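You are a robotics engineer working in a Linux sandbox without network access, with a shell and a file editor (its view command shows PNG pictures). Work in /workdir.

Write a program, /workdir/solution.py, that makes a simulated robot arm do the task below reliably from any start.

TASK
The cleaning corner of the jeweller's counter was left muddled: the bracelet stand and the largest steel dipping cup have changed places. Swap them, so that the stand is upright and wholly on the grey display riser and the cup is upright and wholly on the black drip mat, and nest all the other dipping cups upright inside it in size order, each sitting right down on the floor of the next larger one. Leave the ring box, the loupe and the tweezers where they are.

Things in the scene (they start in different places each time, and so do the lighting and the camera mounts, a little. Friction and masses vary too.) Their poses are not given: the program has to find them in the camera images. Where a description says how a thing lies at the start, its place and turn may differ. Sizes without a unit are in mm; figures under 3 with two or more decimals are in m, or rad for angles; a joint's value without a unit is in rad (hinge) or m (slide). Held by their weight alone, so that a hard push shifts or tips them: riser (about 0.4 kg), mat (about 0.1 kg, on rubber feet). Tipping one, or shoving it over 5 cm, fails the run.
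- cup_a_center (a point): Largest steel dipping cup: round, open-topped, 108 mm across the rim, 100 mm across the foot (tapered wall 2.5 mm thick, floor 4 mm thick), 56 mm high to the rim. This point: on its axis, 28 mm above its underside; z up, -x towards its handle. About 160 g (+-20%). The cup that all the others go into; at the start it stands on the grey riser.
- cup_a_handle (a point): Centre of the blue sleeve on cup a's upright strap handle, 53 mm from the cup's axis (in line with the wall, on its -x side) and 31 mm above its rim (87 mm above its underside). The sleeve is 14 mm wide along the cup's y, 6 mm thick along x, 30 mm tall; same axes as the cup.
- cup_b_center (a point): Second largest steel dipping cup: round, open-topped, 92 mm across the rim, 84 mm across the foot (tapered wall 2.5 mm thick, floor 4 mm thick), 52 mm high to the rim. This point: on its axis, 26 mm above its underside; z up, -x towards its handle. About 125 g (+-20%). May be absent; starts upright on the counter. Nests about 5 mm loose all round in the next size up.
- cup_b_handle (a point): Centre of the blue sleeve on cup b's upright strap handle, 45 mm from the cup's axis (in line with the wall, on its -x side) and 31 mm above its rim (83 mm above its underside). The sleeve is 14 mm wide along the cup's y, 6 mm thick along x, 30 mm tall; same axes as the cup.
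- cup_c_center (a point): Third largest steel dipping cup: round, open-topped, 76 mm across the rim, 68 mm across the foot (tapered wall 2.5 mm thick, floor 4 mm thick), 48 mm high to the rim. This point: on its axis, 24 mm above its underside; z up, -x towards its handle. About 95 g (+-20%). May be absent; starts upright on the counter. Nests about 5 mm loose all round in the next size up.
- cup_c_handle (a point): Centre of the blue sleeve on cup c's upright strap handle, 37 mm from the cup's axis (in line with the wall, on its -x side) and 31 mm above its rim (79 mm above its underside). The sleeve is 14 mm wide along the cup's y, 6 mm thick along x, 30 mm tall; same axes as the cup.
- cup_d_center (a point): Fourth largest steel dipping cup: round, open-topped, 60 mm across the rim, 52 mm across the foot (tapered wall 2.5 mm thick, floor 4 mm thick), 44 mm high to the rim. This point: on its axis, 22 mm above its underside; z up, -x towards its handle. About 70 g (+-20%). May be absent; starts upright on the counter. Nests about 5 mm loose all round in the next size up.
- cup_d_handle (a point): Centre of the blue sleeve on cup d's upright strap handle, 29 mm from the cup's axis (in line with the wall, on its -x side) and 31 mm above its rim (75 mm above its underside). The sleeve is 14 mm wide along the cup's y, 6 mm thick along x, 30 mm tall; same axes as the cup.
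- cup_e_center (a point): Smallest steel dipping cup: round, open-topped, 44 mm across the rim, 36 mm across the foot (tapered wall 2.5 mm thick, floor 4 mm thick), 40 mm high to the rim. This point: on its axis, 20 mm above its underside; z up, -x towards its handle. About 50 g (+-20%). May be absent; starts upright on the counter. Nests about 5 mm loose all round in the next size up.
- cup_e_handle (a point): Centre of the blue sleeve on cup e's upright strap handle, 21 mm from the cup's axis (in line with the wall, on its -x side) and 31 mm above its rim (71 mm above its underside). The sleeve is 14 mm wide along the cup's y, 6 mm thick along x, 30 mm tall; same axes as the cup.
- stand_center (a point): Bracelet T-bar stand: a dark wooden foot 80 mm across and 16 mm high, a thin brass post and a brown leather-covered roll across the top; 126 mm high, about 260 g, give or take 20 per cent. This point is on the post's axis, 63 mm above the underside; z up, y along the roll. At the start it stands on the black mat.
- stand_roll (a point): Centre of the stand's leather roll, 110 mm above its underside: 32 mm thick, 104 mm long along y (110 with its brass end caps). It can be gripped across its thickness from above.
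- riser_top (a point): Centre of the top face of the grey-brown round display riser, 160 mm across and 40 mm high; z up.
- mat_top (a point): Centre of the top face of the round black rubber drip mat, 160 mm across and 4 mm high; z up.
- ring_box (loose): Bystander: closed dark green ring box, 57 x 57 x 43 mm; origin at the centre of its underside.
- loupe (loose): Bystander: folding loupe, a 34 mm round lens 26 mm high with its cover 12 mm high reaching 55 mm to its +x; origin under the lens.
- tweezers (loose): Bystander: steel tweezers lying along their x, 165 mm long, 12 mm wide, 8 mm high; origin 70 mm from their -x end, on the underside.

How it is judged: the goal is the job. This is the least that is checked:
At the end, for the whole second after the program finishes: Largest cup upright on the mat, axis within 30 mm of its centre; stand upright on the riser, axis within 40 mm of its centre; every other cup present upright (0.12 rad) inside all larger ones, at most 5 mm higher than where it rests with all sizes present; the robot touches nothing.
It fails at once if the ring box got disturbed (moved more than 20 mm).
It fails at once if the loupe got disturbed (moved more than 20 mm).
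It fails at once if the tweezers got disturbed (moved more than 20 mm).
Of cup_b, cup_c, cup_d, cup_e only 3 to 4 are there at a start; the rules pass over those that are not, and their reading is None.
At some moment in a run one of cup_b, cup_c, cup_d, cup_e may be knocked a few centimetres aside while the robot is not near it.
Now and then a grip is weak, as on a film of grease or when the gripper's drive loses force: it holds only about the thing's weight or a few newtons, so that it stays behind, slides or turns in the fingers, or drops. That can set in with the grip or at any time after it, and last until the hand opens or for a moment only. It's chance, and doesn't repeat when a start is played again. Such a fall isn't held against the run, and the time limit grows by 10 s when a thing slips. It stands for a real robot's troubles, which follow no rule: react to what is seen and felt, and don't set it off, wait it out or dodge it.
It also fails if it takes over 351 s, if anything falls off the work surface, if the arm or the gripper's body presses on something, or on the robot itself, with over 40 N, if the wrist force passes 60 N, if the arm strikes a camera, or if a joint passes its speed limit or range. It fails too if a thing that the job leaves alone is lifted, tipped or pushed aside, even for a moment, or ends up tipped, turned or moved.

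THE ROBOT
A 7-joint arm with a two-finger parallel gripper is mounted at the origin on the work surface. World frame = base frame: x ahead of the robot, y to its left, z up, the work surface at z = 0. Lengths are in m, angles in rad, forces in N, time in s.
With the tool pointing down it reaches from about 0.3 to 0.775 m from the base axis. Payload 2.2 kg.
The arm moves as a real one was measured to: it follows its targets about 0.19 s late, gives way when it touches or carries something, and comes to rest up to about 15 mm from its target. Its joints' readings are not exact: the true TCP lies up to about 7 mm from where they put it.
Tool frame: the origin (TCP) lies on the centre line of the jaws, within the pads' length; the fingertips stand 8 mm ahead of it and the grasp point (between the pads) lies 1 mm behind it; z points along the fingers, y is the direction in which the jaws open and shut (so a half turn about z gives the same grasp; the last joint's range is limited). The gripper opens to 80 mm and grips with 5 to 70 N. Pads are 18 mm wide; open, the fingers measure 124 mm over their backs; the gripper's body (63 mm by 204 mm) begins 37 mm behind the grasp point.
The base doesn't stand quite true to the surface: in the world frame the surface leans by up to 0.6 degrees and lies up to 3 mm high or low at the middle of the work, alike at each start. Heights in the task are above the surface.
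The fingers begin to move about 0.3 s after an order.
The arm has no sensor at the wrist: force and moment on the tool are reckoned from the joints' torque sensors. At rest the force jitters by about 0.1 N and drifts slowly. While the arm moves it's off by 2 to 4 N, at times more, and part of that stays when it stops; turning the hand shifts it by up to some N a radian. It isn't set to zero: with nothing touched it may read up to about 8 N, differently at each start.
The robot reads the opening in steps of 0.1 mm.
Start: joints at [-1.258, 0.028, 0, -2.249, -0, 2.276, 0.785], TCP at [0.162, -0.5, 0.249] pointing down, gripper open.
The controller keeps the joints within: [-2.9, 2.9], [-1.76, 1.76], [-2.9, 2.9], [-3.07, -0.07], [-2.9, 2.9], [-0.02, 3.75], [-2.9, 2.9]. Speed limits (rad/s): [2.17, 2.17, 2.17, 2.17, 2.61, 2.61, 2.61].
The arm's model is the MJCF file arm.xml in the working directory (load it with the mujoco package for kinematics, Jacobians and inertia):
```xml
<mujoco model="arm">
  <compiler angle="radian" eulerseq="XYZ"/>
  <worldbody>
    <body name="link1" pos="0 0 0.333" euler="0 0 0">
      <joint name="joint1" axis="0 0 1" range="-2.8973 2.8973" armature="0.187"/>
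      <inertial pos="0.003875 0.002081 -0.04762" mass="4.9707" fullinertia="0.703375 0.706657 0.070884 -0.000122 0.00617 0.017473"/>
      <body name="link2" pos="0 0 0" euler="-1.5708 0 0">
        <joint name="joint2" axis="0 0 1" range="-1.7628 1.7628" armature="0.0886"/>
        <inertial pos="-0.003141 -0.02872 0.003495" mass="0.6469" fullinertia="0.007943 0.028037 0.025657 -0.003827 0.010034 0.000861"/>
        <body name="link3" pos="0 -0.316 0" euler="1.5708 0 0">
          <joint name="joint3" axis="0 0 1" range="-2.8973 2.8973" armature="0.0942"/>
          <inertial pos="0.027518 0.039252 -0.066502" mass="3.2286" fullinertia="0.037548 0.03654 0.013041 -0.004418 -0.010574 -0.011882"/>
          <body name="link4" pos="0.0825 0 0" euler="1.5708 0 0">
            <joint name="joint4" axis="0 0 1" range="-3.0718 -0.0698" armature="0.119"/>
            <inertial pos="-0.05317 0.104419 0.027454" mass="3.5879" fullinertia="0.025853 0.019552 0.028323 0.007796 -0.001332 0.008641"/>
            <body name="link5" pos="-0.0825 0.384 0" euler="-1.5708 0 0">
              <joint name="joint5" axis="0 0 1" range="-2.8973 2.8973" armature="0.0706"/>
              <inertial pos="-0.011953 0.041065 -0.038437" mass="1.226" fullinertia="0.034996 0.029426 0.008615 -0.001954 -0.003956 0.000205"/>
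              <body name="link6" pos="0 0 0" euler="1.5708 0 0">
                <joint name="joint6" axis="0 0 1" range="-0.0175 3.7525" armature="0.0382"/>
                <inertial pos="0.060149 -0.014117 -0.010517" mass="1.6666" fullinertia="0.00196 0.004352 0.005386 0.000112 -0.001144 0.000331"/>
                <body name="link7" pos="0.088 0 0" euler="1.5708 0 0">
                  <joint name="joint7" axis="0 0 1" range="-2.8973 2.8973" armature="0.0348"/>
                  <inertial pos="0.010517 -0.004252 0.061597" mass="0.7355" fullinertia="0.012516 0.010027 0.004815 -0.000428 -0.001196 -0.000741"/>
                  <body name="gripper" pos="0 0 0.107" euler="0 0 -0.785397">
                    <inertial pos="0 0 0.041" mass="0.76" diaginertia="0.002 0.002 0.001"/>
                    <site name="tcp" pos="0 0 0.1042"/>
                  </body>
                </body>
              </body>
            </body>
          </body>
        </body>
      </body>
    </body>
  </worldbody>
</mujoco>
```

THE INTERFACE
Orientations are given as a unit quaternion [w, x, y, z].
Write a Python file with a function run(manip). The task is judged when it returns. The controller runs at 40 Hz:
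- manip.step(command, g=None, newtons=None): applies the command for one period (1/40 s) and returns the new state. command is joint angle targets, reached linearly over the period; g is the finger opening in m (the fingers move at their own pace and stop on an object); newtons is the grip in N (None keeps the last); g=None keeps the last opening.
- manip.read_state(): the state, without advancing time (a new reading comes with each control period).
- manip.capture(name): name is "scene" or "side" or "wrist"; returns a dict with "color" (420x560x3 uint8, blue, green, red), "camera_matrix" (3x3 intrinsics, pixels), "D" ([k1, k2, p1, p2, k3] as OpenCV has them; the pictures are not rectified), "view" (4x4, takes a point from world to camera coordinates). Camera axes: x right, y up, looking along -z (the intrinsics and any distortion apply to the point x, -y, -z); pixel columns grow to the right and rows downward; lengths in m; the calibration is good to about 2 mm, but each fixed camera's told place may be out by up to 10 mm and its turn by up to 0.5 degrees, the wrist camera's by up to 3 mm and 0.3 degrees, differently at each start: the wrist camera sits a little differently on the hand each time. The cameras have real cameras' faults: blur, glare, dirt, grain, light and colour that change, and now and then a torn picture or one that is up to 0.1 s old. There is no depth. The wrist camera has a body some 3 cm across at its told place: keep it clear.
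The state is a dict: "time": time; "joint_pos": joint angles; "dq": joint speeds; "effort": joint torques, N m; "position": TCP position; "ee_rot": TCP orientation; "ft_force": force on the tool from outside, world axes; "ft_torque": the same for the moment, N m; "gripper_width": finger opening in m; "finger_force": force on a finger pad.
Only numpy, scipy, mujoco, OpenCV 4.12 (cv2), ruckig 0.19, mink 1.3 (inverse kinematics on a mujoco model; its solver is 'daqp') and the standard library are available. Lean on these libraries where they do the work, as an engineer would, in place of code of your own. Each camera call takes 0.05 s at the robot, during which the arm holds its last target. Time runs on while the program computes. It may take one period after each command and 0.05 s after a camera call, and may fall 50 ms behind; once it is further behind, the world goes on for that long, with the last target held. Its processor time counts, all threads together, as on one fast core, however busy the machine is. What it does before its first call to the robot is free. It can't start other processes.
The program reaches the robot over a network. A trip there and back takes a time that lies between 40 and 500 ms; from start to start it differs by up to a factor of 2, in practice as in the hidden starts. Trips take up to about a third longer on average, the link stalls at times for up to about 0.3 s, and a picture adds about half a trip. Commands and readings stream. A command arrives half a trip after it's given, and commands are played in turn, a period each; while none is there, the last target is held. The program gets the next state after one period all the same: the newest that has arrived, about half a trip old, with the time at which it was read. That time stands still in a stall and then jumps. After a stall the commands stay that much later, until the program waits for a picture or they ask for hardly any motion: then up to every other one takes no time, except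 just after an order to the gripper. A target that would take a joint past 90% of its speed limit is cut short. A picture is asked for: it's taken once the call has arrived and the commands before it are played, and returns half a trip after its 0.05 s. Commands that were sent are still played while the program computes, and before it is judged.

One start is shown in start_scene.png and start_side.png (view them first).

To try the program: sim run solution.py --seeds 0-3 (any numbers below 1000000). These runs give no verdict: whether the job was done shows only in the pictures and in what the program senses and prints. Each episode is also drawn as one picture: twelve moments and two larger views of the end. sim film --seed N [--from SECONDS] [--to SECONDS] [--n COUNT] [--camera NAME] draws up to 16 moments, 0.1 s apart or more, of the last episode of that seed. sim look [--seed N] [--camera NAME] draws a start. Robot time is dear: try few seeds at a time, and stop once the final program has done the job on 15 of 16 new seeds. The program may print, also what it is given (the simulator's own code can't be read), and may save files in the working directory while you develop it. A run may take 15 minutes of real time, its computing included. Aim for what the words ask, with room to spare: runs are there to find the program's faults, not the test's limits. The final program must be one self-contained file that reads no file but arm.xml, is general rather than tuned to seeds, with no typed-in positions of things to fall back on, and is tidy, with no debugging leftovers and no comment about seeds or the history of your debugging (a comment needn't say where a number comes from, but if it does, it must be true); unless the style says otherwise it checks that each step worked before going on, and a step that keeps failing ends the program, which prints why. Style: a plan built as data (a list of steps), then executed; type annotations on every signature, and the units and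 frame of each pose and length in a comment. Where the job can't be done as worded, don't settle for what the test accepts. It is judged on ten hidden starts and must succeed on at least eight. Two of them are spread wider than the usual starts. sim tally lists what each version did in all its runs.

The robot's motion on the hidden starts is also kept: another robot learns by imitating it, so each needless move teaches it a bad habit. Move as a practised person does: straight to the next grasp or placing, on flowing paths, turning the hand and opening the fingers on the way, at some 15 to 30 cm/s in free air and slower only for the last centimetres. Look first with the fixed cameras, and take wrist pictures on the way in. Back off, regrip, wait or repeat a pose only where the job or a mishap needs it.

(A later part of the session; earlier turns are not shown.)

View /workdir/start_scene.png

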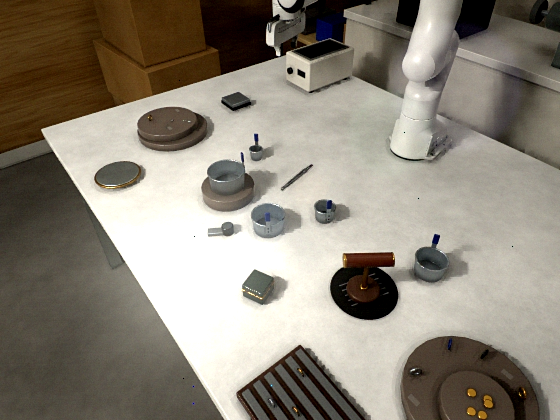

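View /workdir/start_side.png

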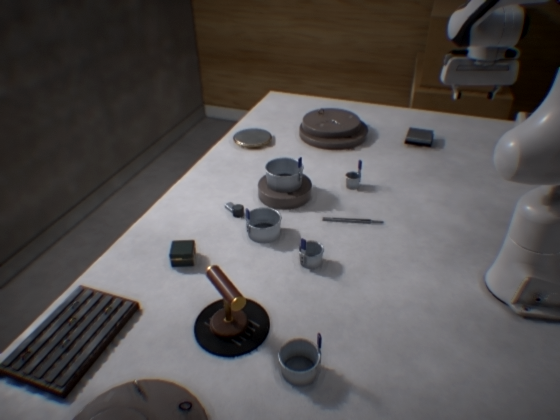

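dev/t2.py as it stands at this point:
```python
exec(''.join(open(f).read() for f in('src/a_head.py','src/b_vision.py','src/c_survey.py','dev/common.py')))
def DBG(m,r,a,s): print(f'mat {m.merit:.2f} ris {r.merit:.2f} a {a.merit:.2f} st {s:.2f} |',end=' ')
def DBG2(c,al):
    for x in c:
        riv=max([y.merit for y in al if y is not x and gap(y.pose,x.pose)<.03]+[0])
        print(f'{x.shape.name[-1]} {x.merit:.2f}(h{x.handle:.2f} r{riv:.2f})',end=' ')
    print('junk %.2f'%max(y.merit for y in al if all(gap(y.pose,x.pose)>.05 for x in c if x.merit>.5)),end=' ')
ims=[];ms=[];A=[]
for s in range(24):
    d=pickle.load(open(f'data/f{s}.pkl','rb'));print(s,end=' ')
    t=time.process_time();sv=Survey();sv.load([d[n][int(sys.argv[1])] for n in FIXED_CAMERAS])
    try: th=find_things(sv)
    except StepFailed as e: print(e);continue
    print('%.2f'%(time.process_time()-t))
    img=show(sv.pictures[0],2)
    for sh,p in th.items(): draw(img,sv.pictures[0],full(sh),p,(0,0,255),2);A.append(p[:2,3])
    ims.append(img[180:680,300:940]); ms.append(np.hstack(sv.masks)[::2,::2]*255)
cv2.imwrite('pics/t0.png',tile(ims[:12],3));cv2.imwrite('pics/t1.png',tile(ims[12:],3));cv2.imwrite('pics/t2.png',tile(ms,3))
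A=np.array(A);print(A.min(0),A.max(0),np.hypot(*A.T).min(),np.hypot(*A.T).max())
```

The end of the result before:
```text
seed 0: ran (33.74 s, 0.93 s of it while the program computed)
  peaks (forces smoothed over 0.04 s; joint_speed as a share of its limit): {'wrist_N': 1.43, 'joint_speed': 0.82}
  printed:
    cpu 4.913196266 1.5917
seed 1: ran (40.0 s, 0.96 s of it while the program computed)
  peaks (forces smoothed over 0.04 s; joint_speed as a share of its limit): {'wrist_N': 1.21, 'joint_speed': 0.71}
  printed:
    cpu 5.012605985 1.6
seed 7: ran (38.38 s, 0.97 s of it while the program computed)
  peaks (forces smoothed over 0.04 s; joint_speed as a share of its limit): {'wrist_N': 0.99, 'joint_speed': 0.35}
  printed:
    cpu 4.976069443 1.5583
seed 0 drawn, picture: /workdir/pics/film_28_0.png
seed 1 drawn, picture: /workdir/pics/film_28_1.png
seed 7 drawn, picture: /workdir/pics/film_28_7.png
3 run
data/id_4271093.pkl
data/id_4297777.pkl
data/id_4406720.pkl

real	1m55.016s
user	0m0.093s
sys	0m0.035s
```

```bash
cd /workdir; cat >> dev/common.py <<'E'
def plot(series,path,W=1800,H=220):
    rows=[]
    for name,t,ys in series:
        im=np.full((H,W,3),255,np.uint8);ys=np.array(ys,float).reshape(len(t),-1);lo,hi=ys.min(),ys.max()+1e-9;t=np.array(t)
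        X=lambda t_:(t_-t[0])/(t[-1]-t[0])*(W-1)
        for k in range(int(t[0])+1,int(t[-1])+1): cv2.line(im,(int(X(k)),0),(int(X(k)),H),(235,)*3);cv2.putText(im,str(k),(int(X(k)),H-3),0,.3,(0,0,0))
        y0=int(H-5-(0-lo)/(hi-lo)*(H-10));cv2.line(im,(0,y0),(W,y0),(150,)*3)
        for y,c in zip(ys.T,[(0,0,255),(0,160,0),(255,0,0),(0,0,0),(200,0,200),(0,180,220),(200,200,0)]):
            cv2.polylines(im,[np.c_[X(t),H-5-(y-lo)/(hi-lo)*(H-10)].astype(np.int32)],False,c,1,cv2.LINE_AA)
        cv2.putText(im,f'{name} [{lo:.4g},{hi:.4g}]',(5,15),0,.5,(0,0,0));cv2.line(im,(0,H-1),(W,H-1),(0,0,0));rows.append(im)
    cv2.imwrite(path,np.vstack(rows))
E
cat > dev/t3.py <<'E'
exec(''.join(open(f).read() for f in('src/a_head.py','src/b_vision.py','dev/common.py')))
ims=[]
for f in sorted(glob.glob('data/id_*')):
    d=pickle.load(open(f,'rb'));L=d['log']
    for n,c,s in d['shots']: ims.append(show(Picture(c,.7)))
    p=np.array([l[0] for l in L]);qc=np.array([l[1] for l in L]);S={k:np.array([l[2][k] for l in L]) for k in L[0][2]}
    t=np.arange(len(L))/40
    best=min(range(4,30),key=lambda k:np.abs(S['position'][k:]-p[:-k,:3]).mean());print(f,best)
    k=best
plot([('p',t,p[:,:3]),('err mm',t[k:],1e3*(S['position'][k:]-p[:-k,:3])),('qerr mrad',t[k:],1e3*(S['joint_pos'][k:]-qc[:-k])),('dq',t,S['dq']),('F',t,S['ft_force']),('time',t,S['time']-t)],'pics/pl.png')
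cv2.imwrite('pics/t0.png',tile(ims,4))
E
python3 dev/t3.py
```

View /workdir/pics/pl.png

View /workdir/pics/t0.png

```text
data/id_4271093.pkl 18
data/id_4297777.pkl 18
data/id_4406720.pkl 17
```

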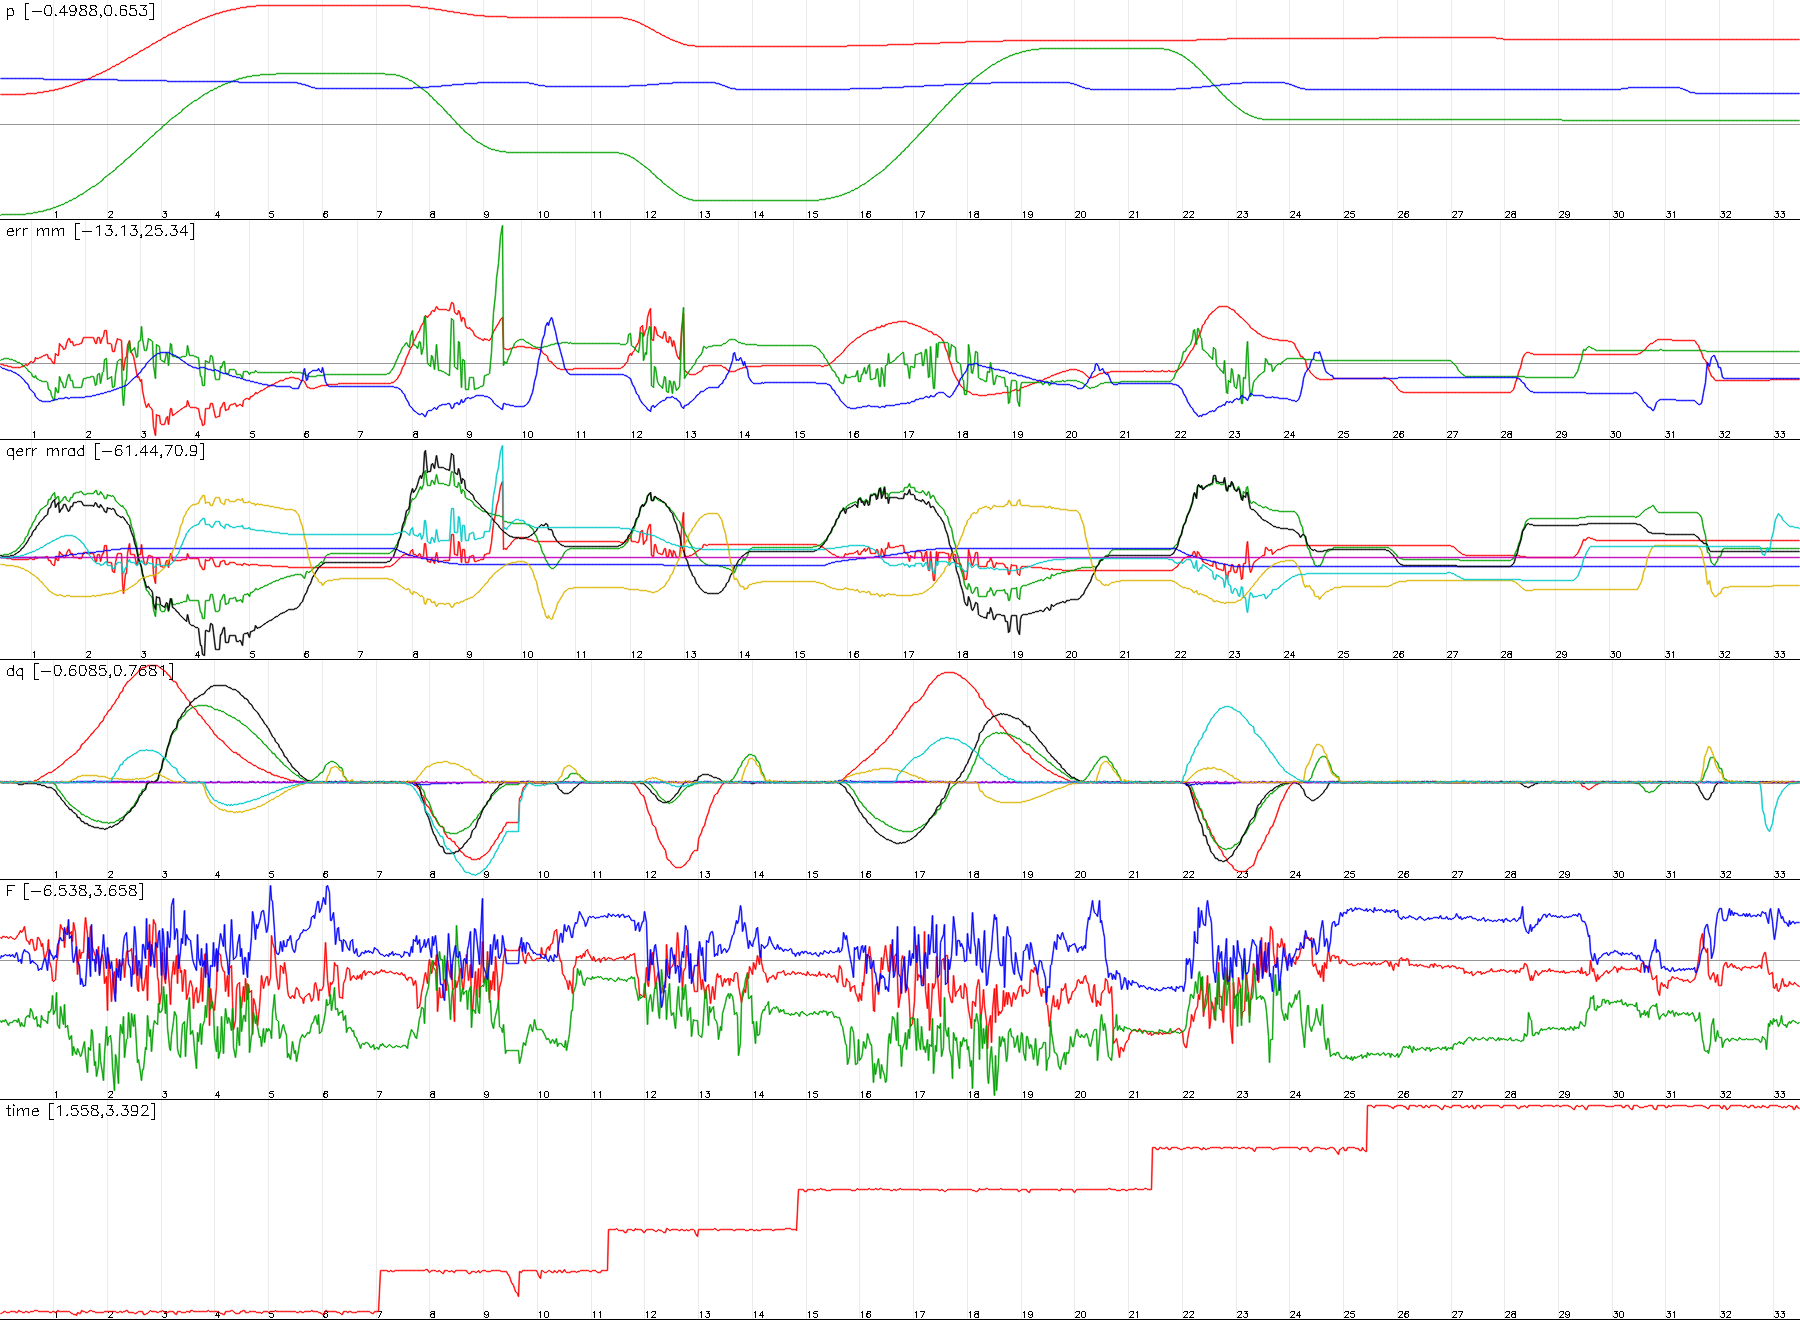

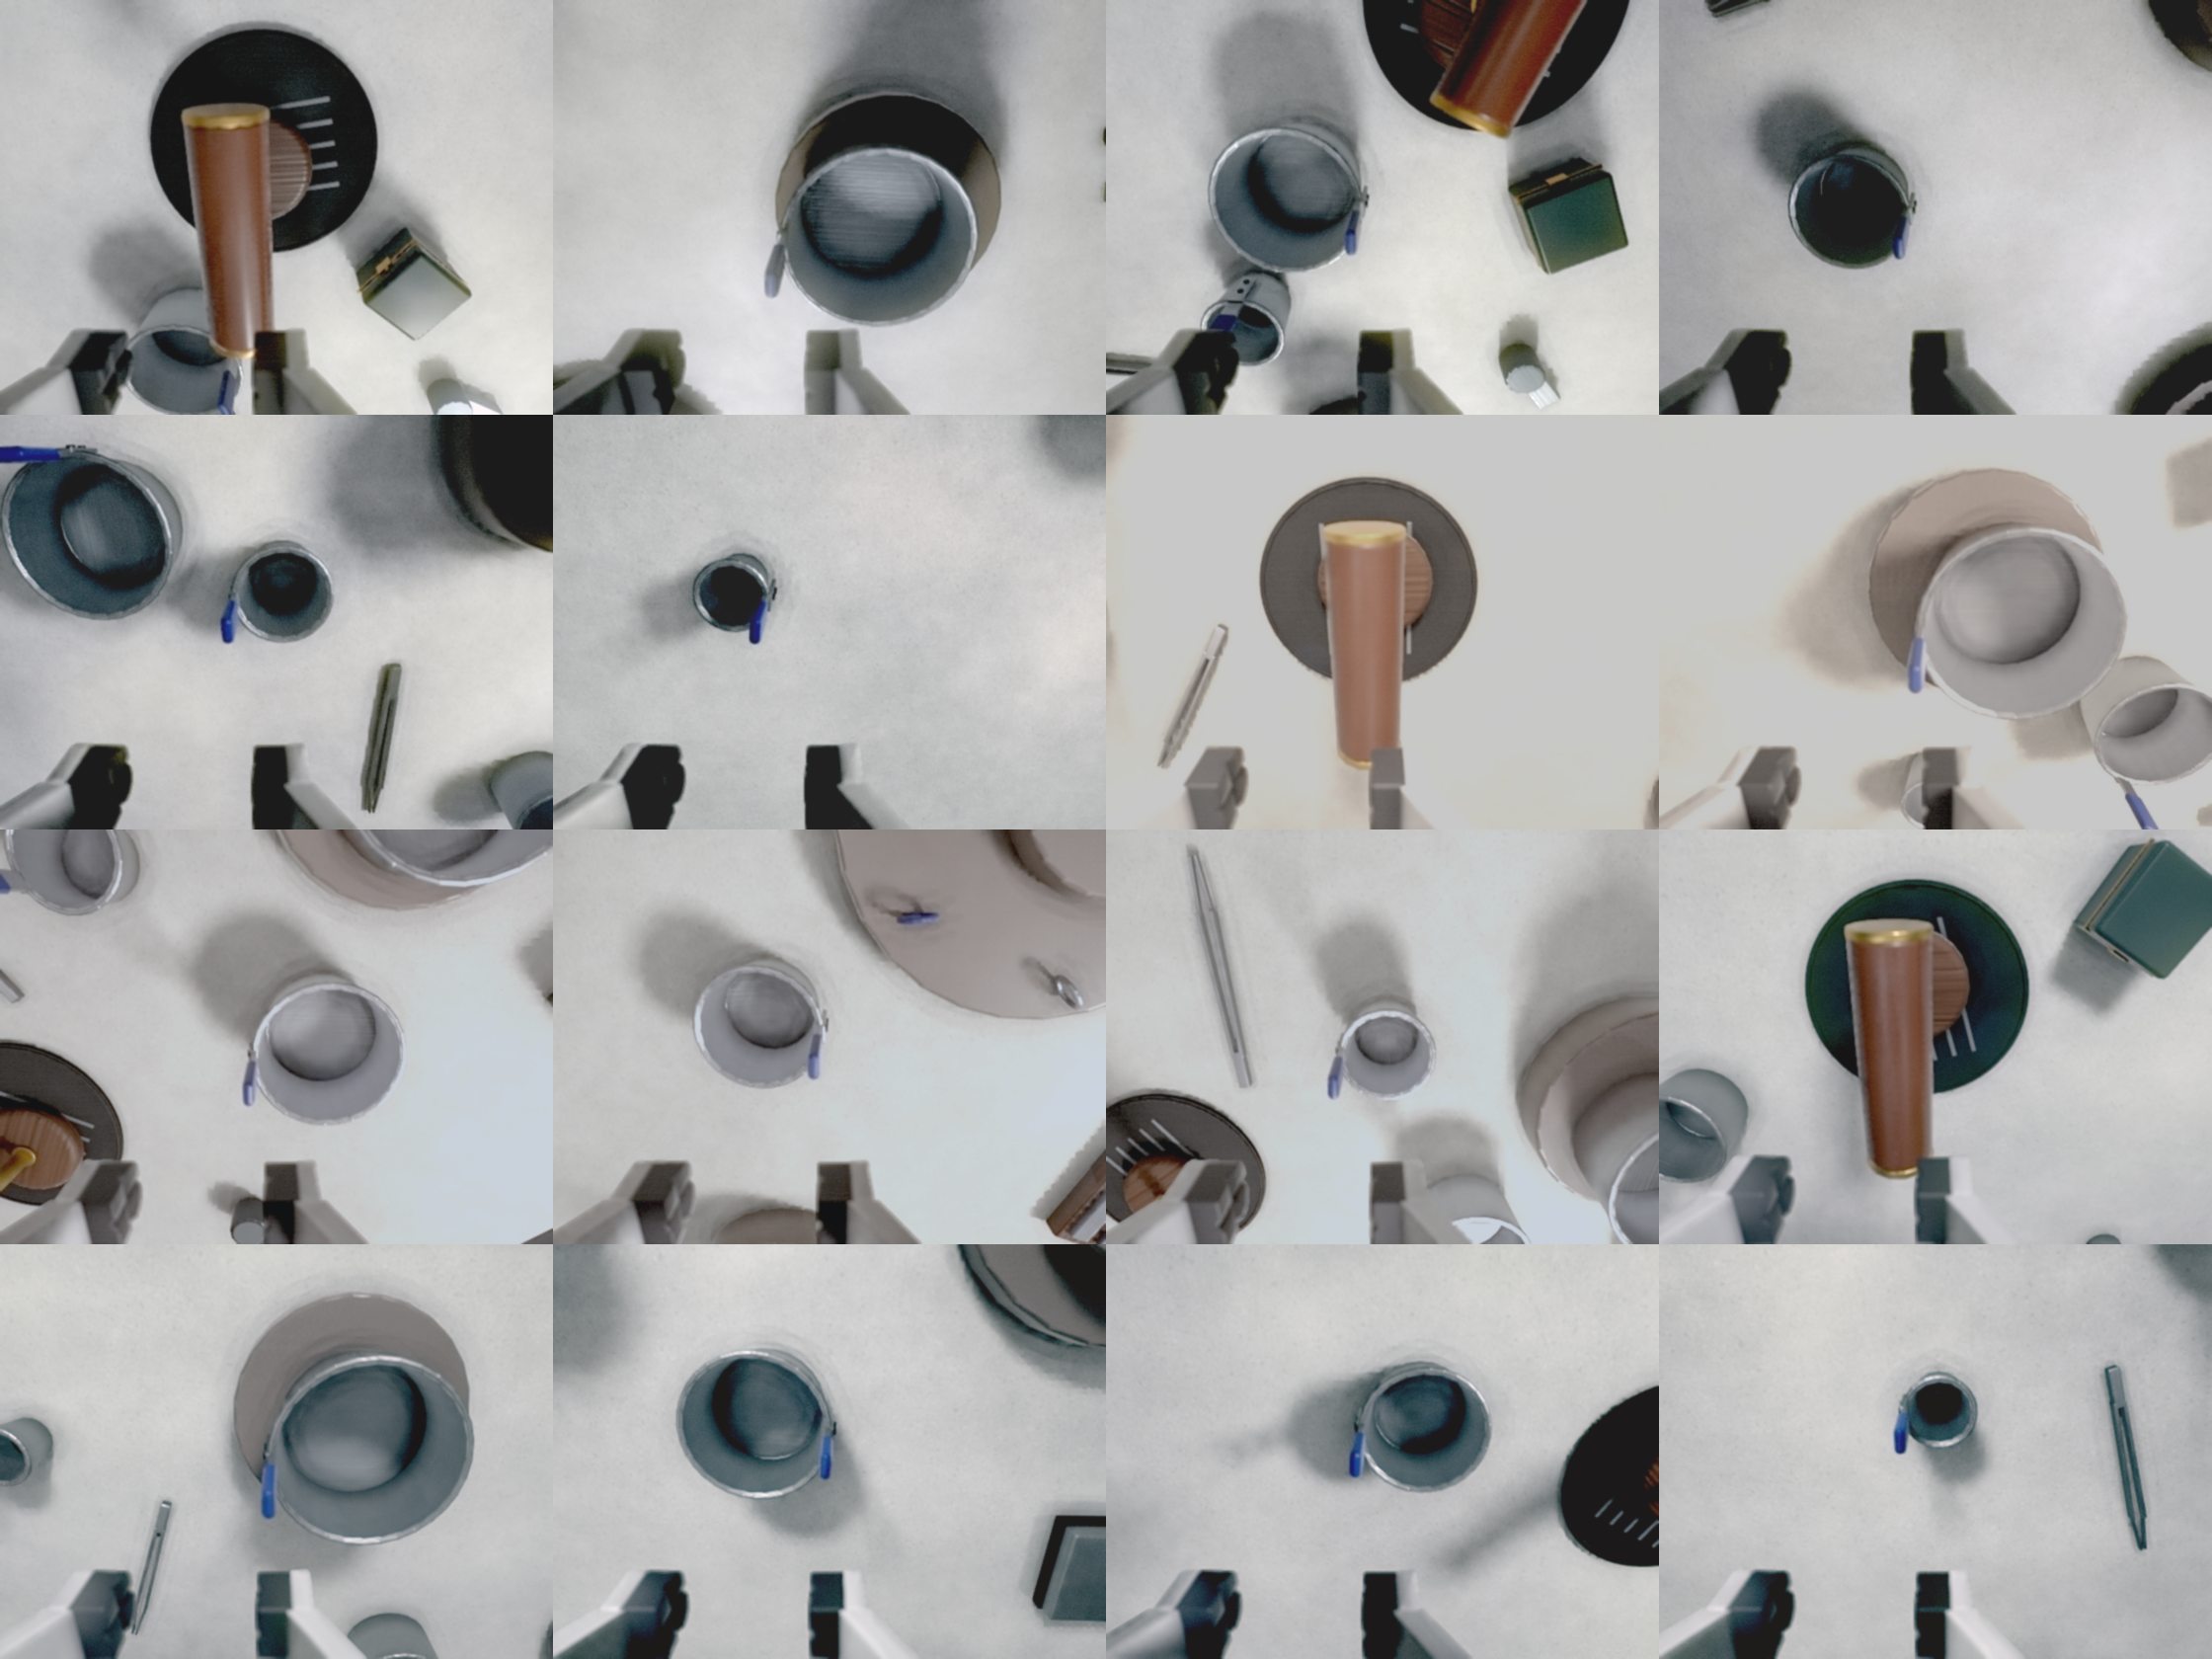

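```bash
cd /workdir; cat > dev/t4.py <<'E'
exec(''.join(open(f).read() for f in('src/a_head.py','src/b_vision.py','dev/common.py')))
np.set_printoptions(precision=3,suppress=True,linewidth=150)
M=mujoco.MjModel.from_xml_path('arm.xml');Dt=mujoco.MjData(M)
def JM(q):
    Dt.qpos[:]=q;mujoco.mj_forward(M,Dt);J=np.zeros((6,7));mujoco.mj_jacSite(M,Dt,J[:3],J[3:],0)
    Mm=np.array([ (lambda r:(mujoco.mj_mulM(M,Dt,r,e),r)[1])(np.zeros(7)) for e in np.eye(7)]);return J,Mm,Dt.qfrc_bias.copy()
runs=[]
for f in sorted(glob.glob('data/id_*')):
    L=pickle.load(open(f,'rb'))['log']
    qc=np.array([l[1] for l in L]);S={k:np.array([l[2][k] for l in L]) for k in L[0][2]}
    t=np.arange(len(L))/40;off=S['time']-t
    from scipy.ndimage import median_filter,gaussian_filter1d as gf
    ts=t+off-median_filter(off,41)
    ok=np.r_[True,np.diff(ts)>0]
    q,dq=[np.array([np.interp(t,ts[ok],S[k][ok,j]) for j in range(7)]).T for k in('joint_pos','dq')]
    dq=gf(dq,1,axis=0);ddq=np.gradient(gf(dq,1,axis=0),.025,axis=0)
    a=[JM(x) for x in q];runs.append((t,qc,q,dq,ddq,*[np.array([x[i] for x in a]) for i in range(3)]))
def res(x,out=False):
    Kq=np.exp(x[:7]);Kx=np.r_[[750]*3,[np.exp(x[7])]*3];Dq=x[8:15];Dx=np.r_[[x[15]]*3,[x[16]]*3];off=x[17];R=[];FF=[]
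    for i,(t,qc,q,dq,ddq,J,Mm,G) in enumerate(runs):
        e=np.array([np.interp(t-x[18+i],t,qc[:,j]) for j in range(7)]).T-q
        J=J.copy();J[:,:3]+=np.cross(J[:,3:].transpose(0,2,1),[0,0,off]).transpose(0,2,1)
        K=np.diag(Kq)+J.transpose(0,2,1)@(Kx[:,None]*J);D=np.diag(Dq)+J.transpose(0,2,1)@(Dx[:,None]*J)
        tau=(K@e[...,None]-D@dq[...,None]-x[21]*Mm@ddq[...,None])[...,0];F=[]
        for j in (0,1,3,5,6):
            m=abs(dq[:,j])>.02;A=np.c_[np.sign(dq[m,j]),np.ones(m.sum())];c=np.linalg.lstsq(A,tau[m,j],rcond=None)[0];F.append(c);R.append((tau[m,j]-A@c)/np.sqrt(K[m,j,j])*5)
        if out: print('fric,bias',np.array(F).T);FF.append(tau)
    if out: return FF
    return np.r_[np.concatenate(R),(x-x0)[:18]/np.r_[[1]*8,[3]*7,20,2,.1]*.1]
x0=np.r_[np.log([40,30,50,25,35,25,10,15]),4,6,5,5,3,2,1,37,2,.1,.35,.35,.33,1]
r=least_squares(res,x0,loss='soft_l1',f_scale=.1);x=r.x
print(np.exp(x[:8]),x[8:],np.std(res(x0)),np.std(res(x)));T=res(x,True)
plot([(f'tau{j+1}',runs[2][0],np.c_[T[2][:,j],np.tanh(runs[2][3][:,j]/.02)*.5]) for j in range(7)],'pics/pl.png')
E
python3 dev/t4.py
```

View /workdir/pics/pl.png

```text
[ 0.15   2.434 50.    41.37  35.    34.927  0.13  42.145] [ 1.038  3.833  5.     8.987  3.     3.072  0.017 79.721  5.73   0.119  0.322  0.308  0.287  1.393] 0.37772495253314153 0.2469301723291872
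fric,bias [[ 1.162  1.218  1.223  1.328  0.551]
 [ 0.453 -2.404  1.76   0.333 -0.03 ]]
fric,bias [[ 0.708  1.303  1.275  1.376  0.579]
 [ 0.115 -2.405  1.443  0.295  0.002]]
fric,bias [[ 1.237  1.146  1.189  1.336  0.525]
 [-0.237 -2.349  1.639  0.337 -0.119]]
```

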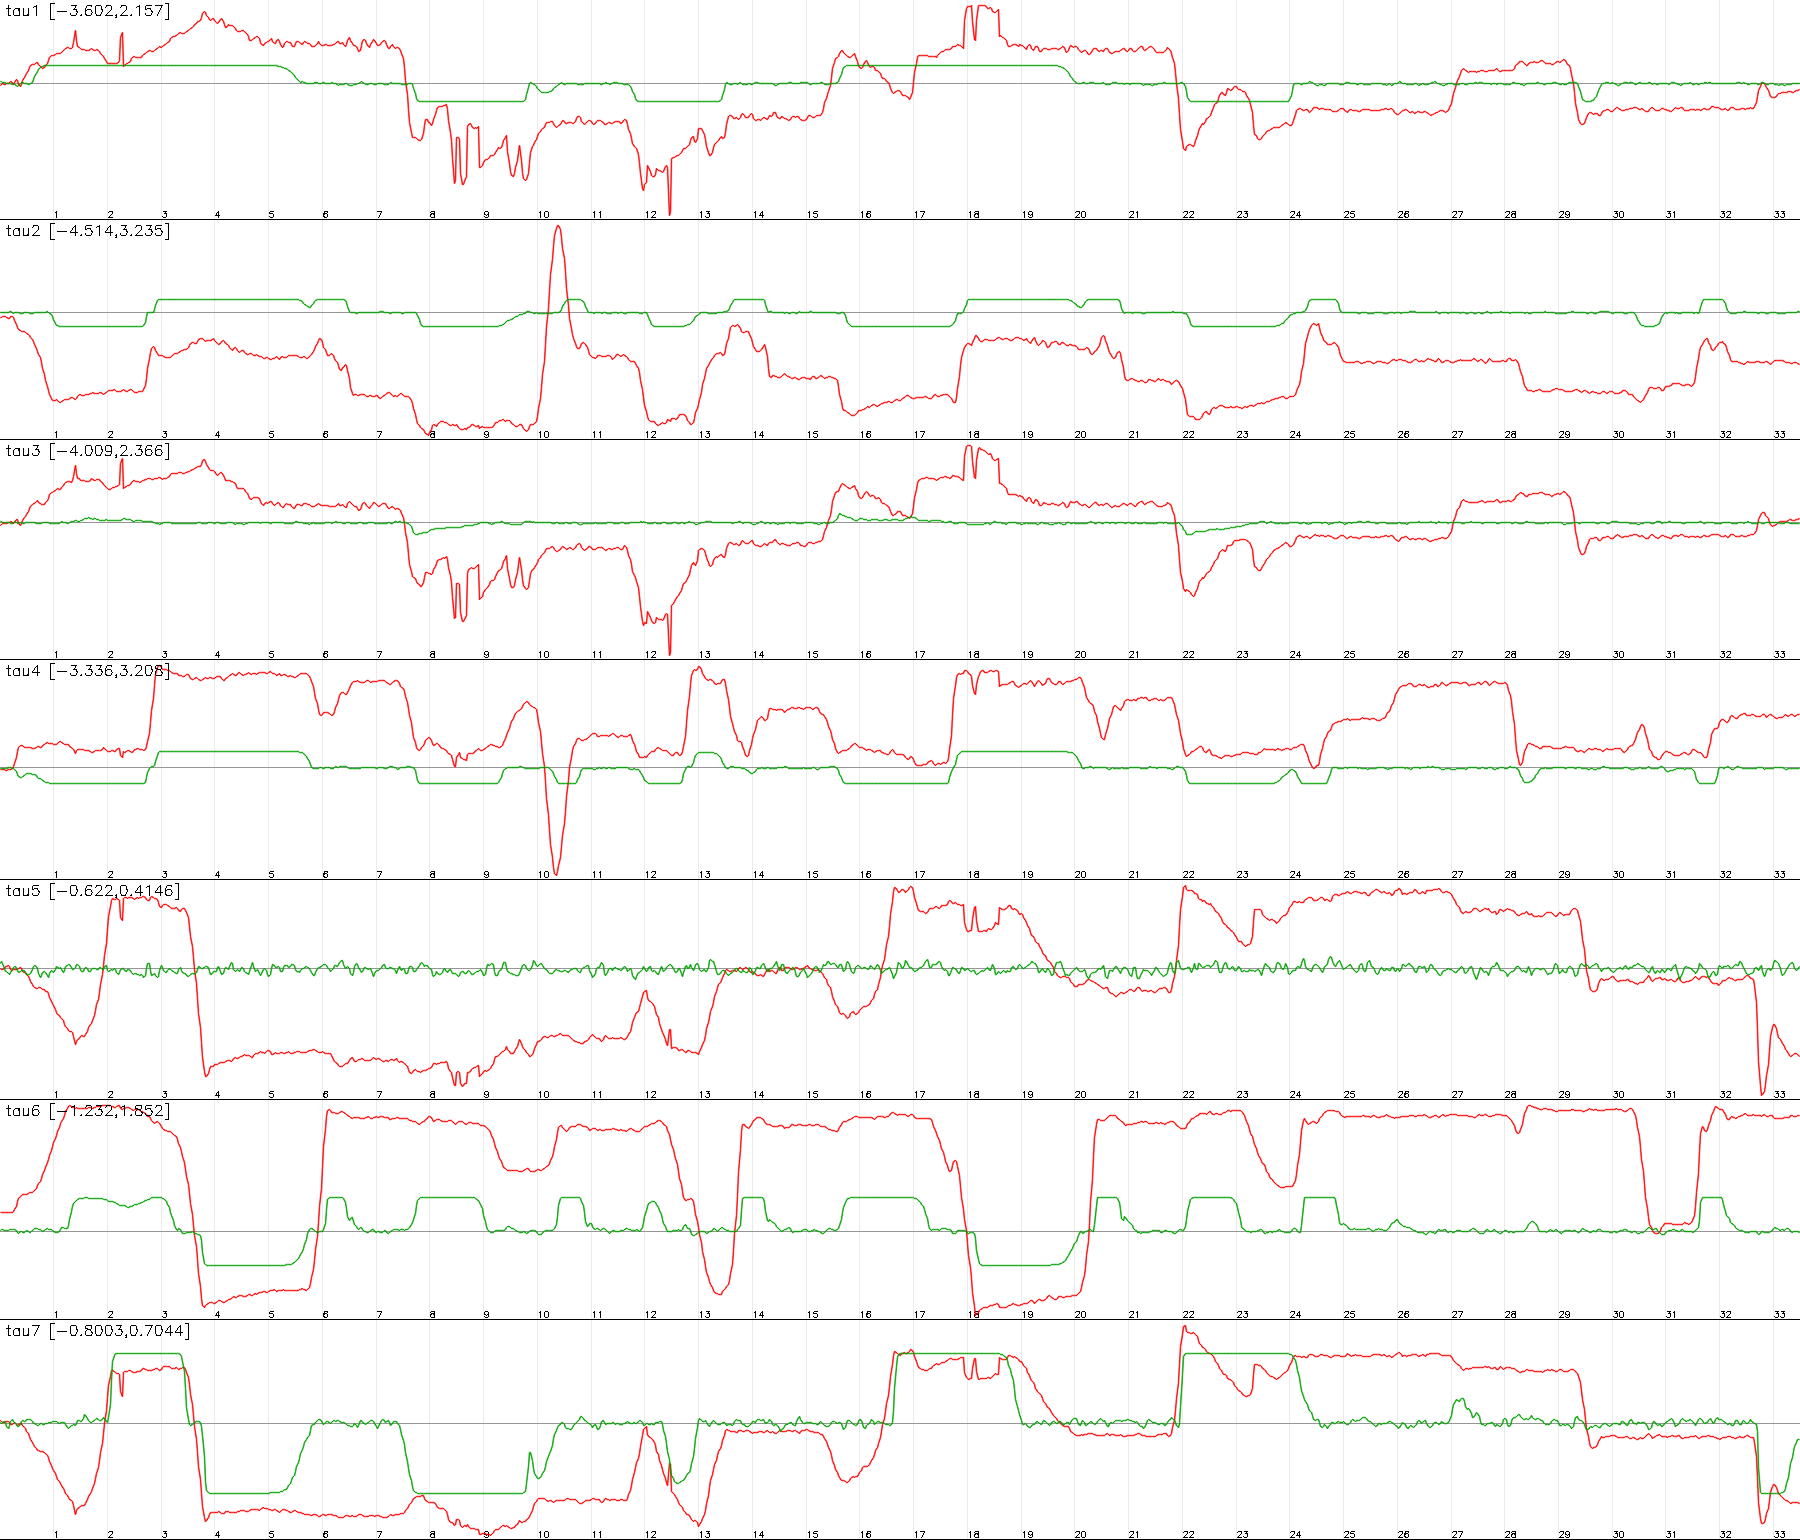

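```bash
cd /workdir; python3 - <<'E'
s=open('dev/t4.py').read()
s=s[:s.index('def res(')]+'''
def res(x,out=False):
    Kq=np.exp(x[:7]);Kx=np.r_[[750]*3,[np.exp(x[7])]*3];off=x[8];R=[];f=x[9:16];bias=x[16:19];
    for i,(t,qc,q,dq,ddq,J,Mm,G) in enumerate(runs):
        e=np.array([np.interp(t-x[19+i],t,qc[:,j]) for j in range(7)]).T-q
        J0=J;J=J.copy();J[:,:3]+=np.cross(J[:,3:].transpose(0,2,1),[0,0,off]).transpose(0,2,1)
        K=np.diag(Kq)+J.transpose(0,2,1)@(Kx[:,None]*J)
        tau=(K@e[...,None]-(x[22]*Mm@ddq[...,None]))[...,0]-x[23:30]*dq-(J.transpose(0,2,1)@J@dq[...,None])[...,0]*x[30]*0
        tau-=J0[:,2]*bias[0]+G*bias[1]
        v=np.linalg.norm((J0[:,:3]@dq[...,None])[...,0],axis=1);w=1/(1+v/.04)
        rr=[]
        for j in range(7):
            m=abs(dq[:,j])>.015;r=np.where(m,tau[:,j]-f[j]*np.sign(dq[:,j]),np.sign(tau[:,j])*np.maximum(abs(tau[:,j])-f[j],0))
            R.append(r*w/np.sqrt(K[:,j,j])*5);rr.append(np.median(abs(r[m&(v<.08)])) if (m&(v<.08)).any() else 0)
        if out: print(np.array(rr))
    return np.r_[np.concatenate(R),(x-x0)*pw]
x0=np.r_[np.log([40,30,50,25,35,25,10,15]),0,[1,1,1,1,.8,.8,.3],3,0,0,.45,.45,.43,1,[0]*7,0]
for w in (1e3,.3):
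    pw=np.r_[[w]*8,w*10,[.01]*22]
    x=least_squares(res,x0,loss='soft_l1',f_scale=.03).x
    print(np.exp(x[:8]),x[8],'\\nfric',x[9:16],x[16:19],x[19:23],x[23:],np.mean(abs(res(x,True))))
'''
open('dev/t5.py','w').write(s)
E
python3 dev/t5.py
```

```text
[0.699 0.501 0.53  0.534 0.    0.39  0.091]
[0.675 0.415 0.649 0.543 0.    0.401 0.107]
[0.551 0.355 0.203 0.544 0.    0.395 0.05 ]
[40. 30. 50. 25. 35. 25. 10. 15.] 2.1217933473827363e-07 
fric [1.298 1.334 6.134 1.497 1.555 1.281 0.402] [ 5.089 -0.012 -0.   ] [0.458 0.44  0.426 0.128] [  -5.852    1.857 -298.845   -0.204   -0.      -7.112   -0.127    0.   ] 0.018791368705603346
[0.621 0.621 0.438 0.314 0.    0.068 0.004]
[0.599 0.466 0.102 0.262 0.    0.055 0.004]
[0.562 0.382 0.902 0.257 0.    0.051 0.003]
[  1.567  42.474 619.215  29.466  35.     29.756   0.083   1.005] 0.14171029770867374 
fric [1.118 1.796 5.346 1.561 0.8   0.666 0.02 ] [-0.392  0.078  0.   ] [ 0.445  0.43   0.414 -0.04 ] [ -2.676   4.343 -69.516   1.86   -0.     -1.279  -0.001   0.   ] 0.013510078251179006
```

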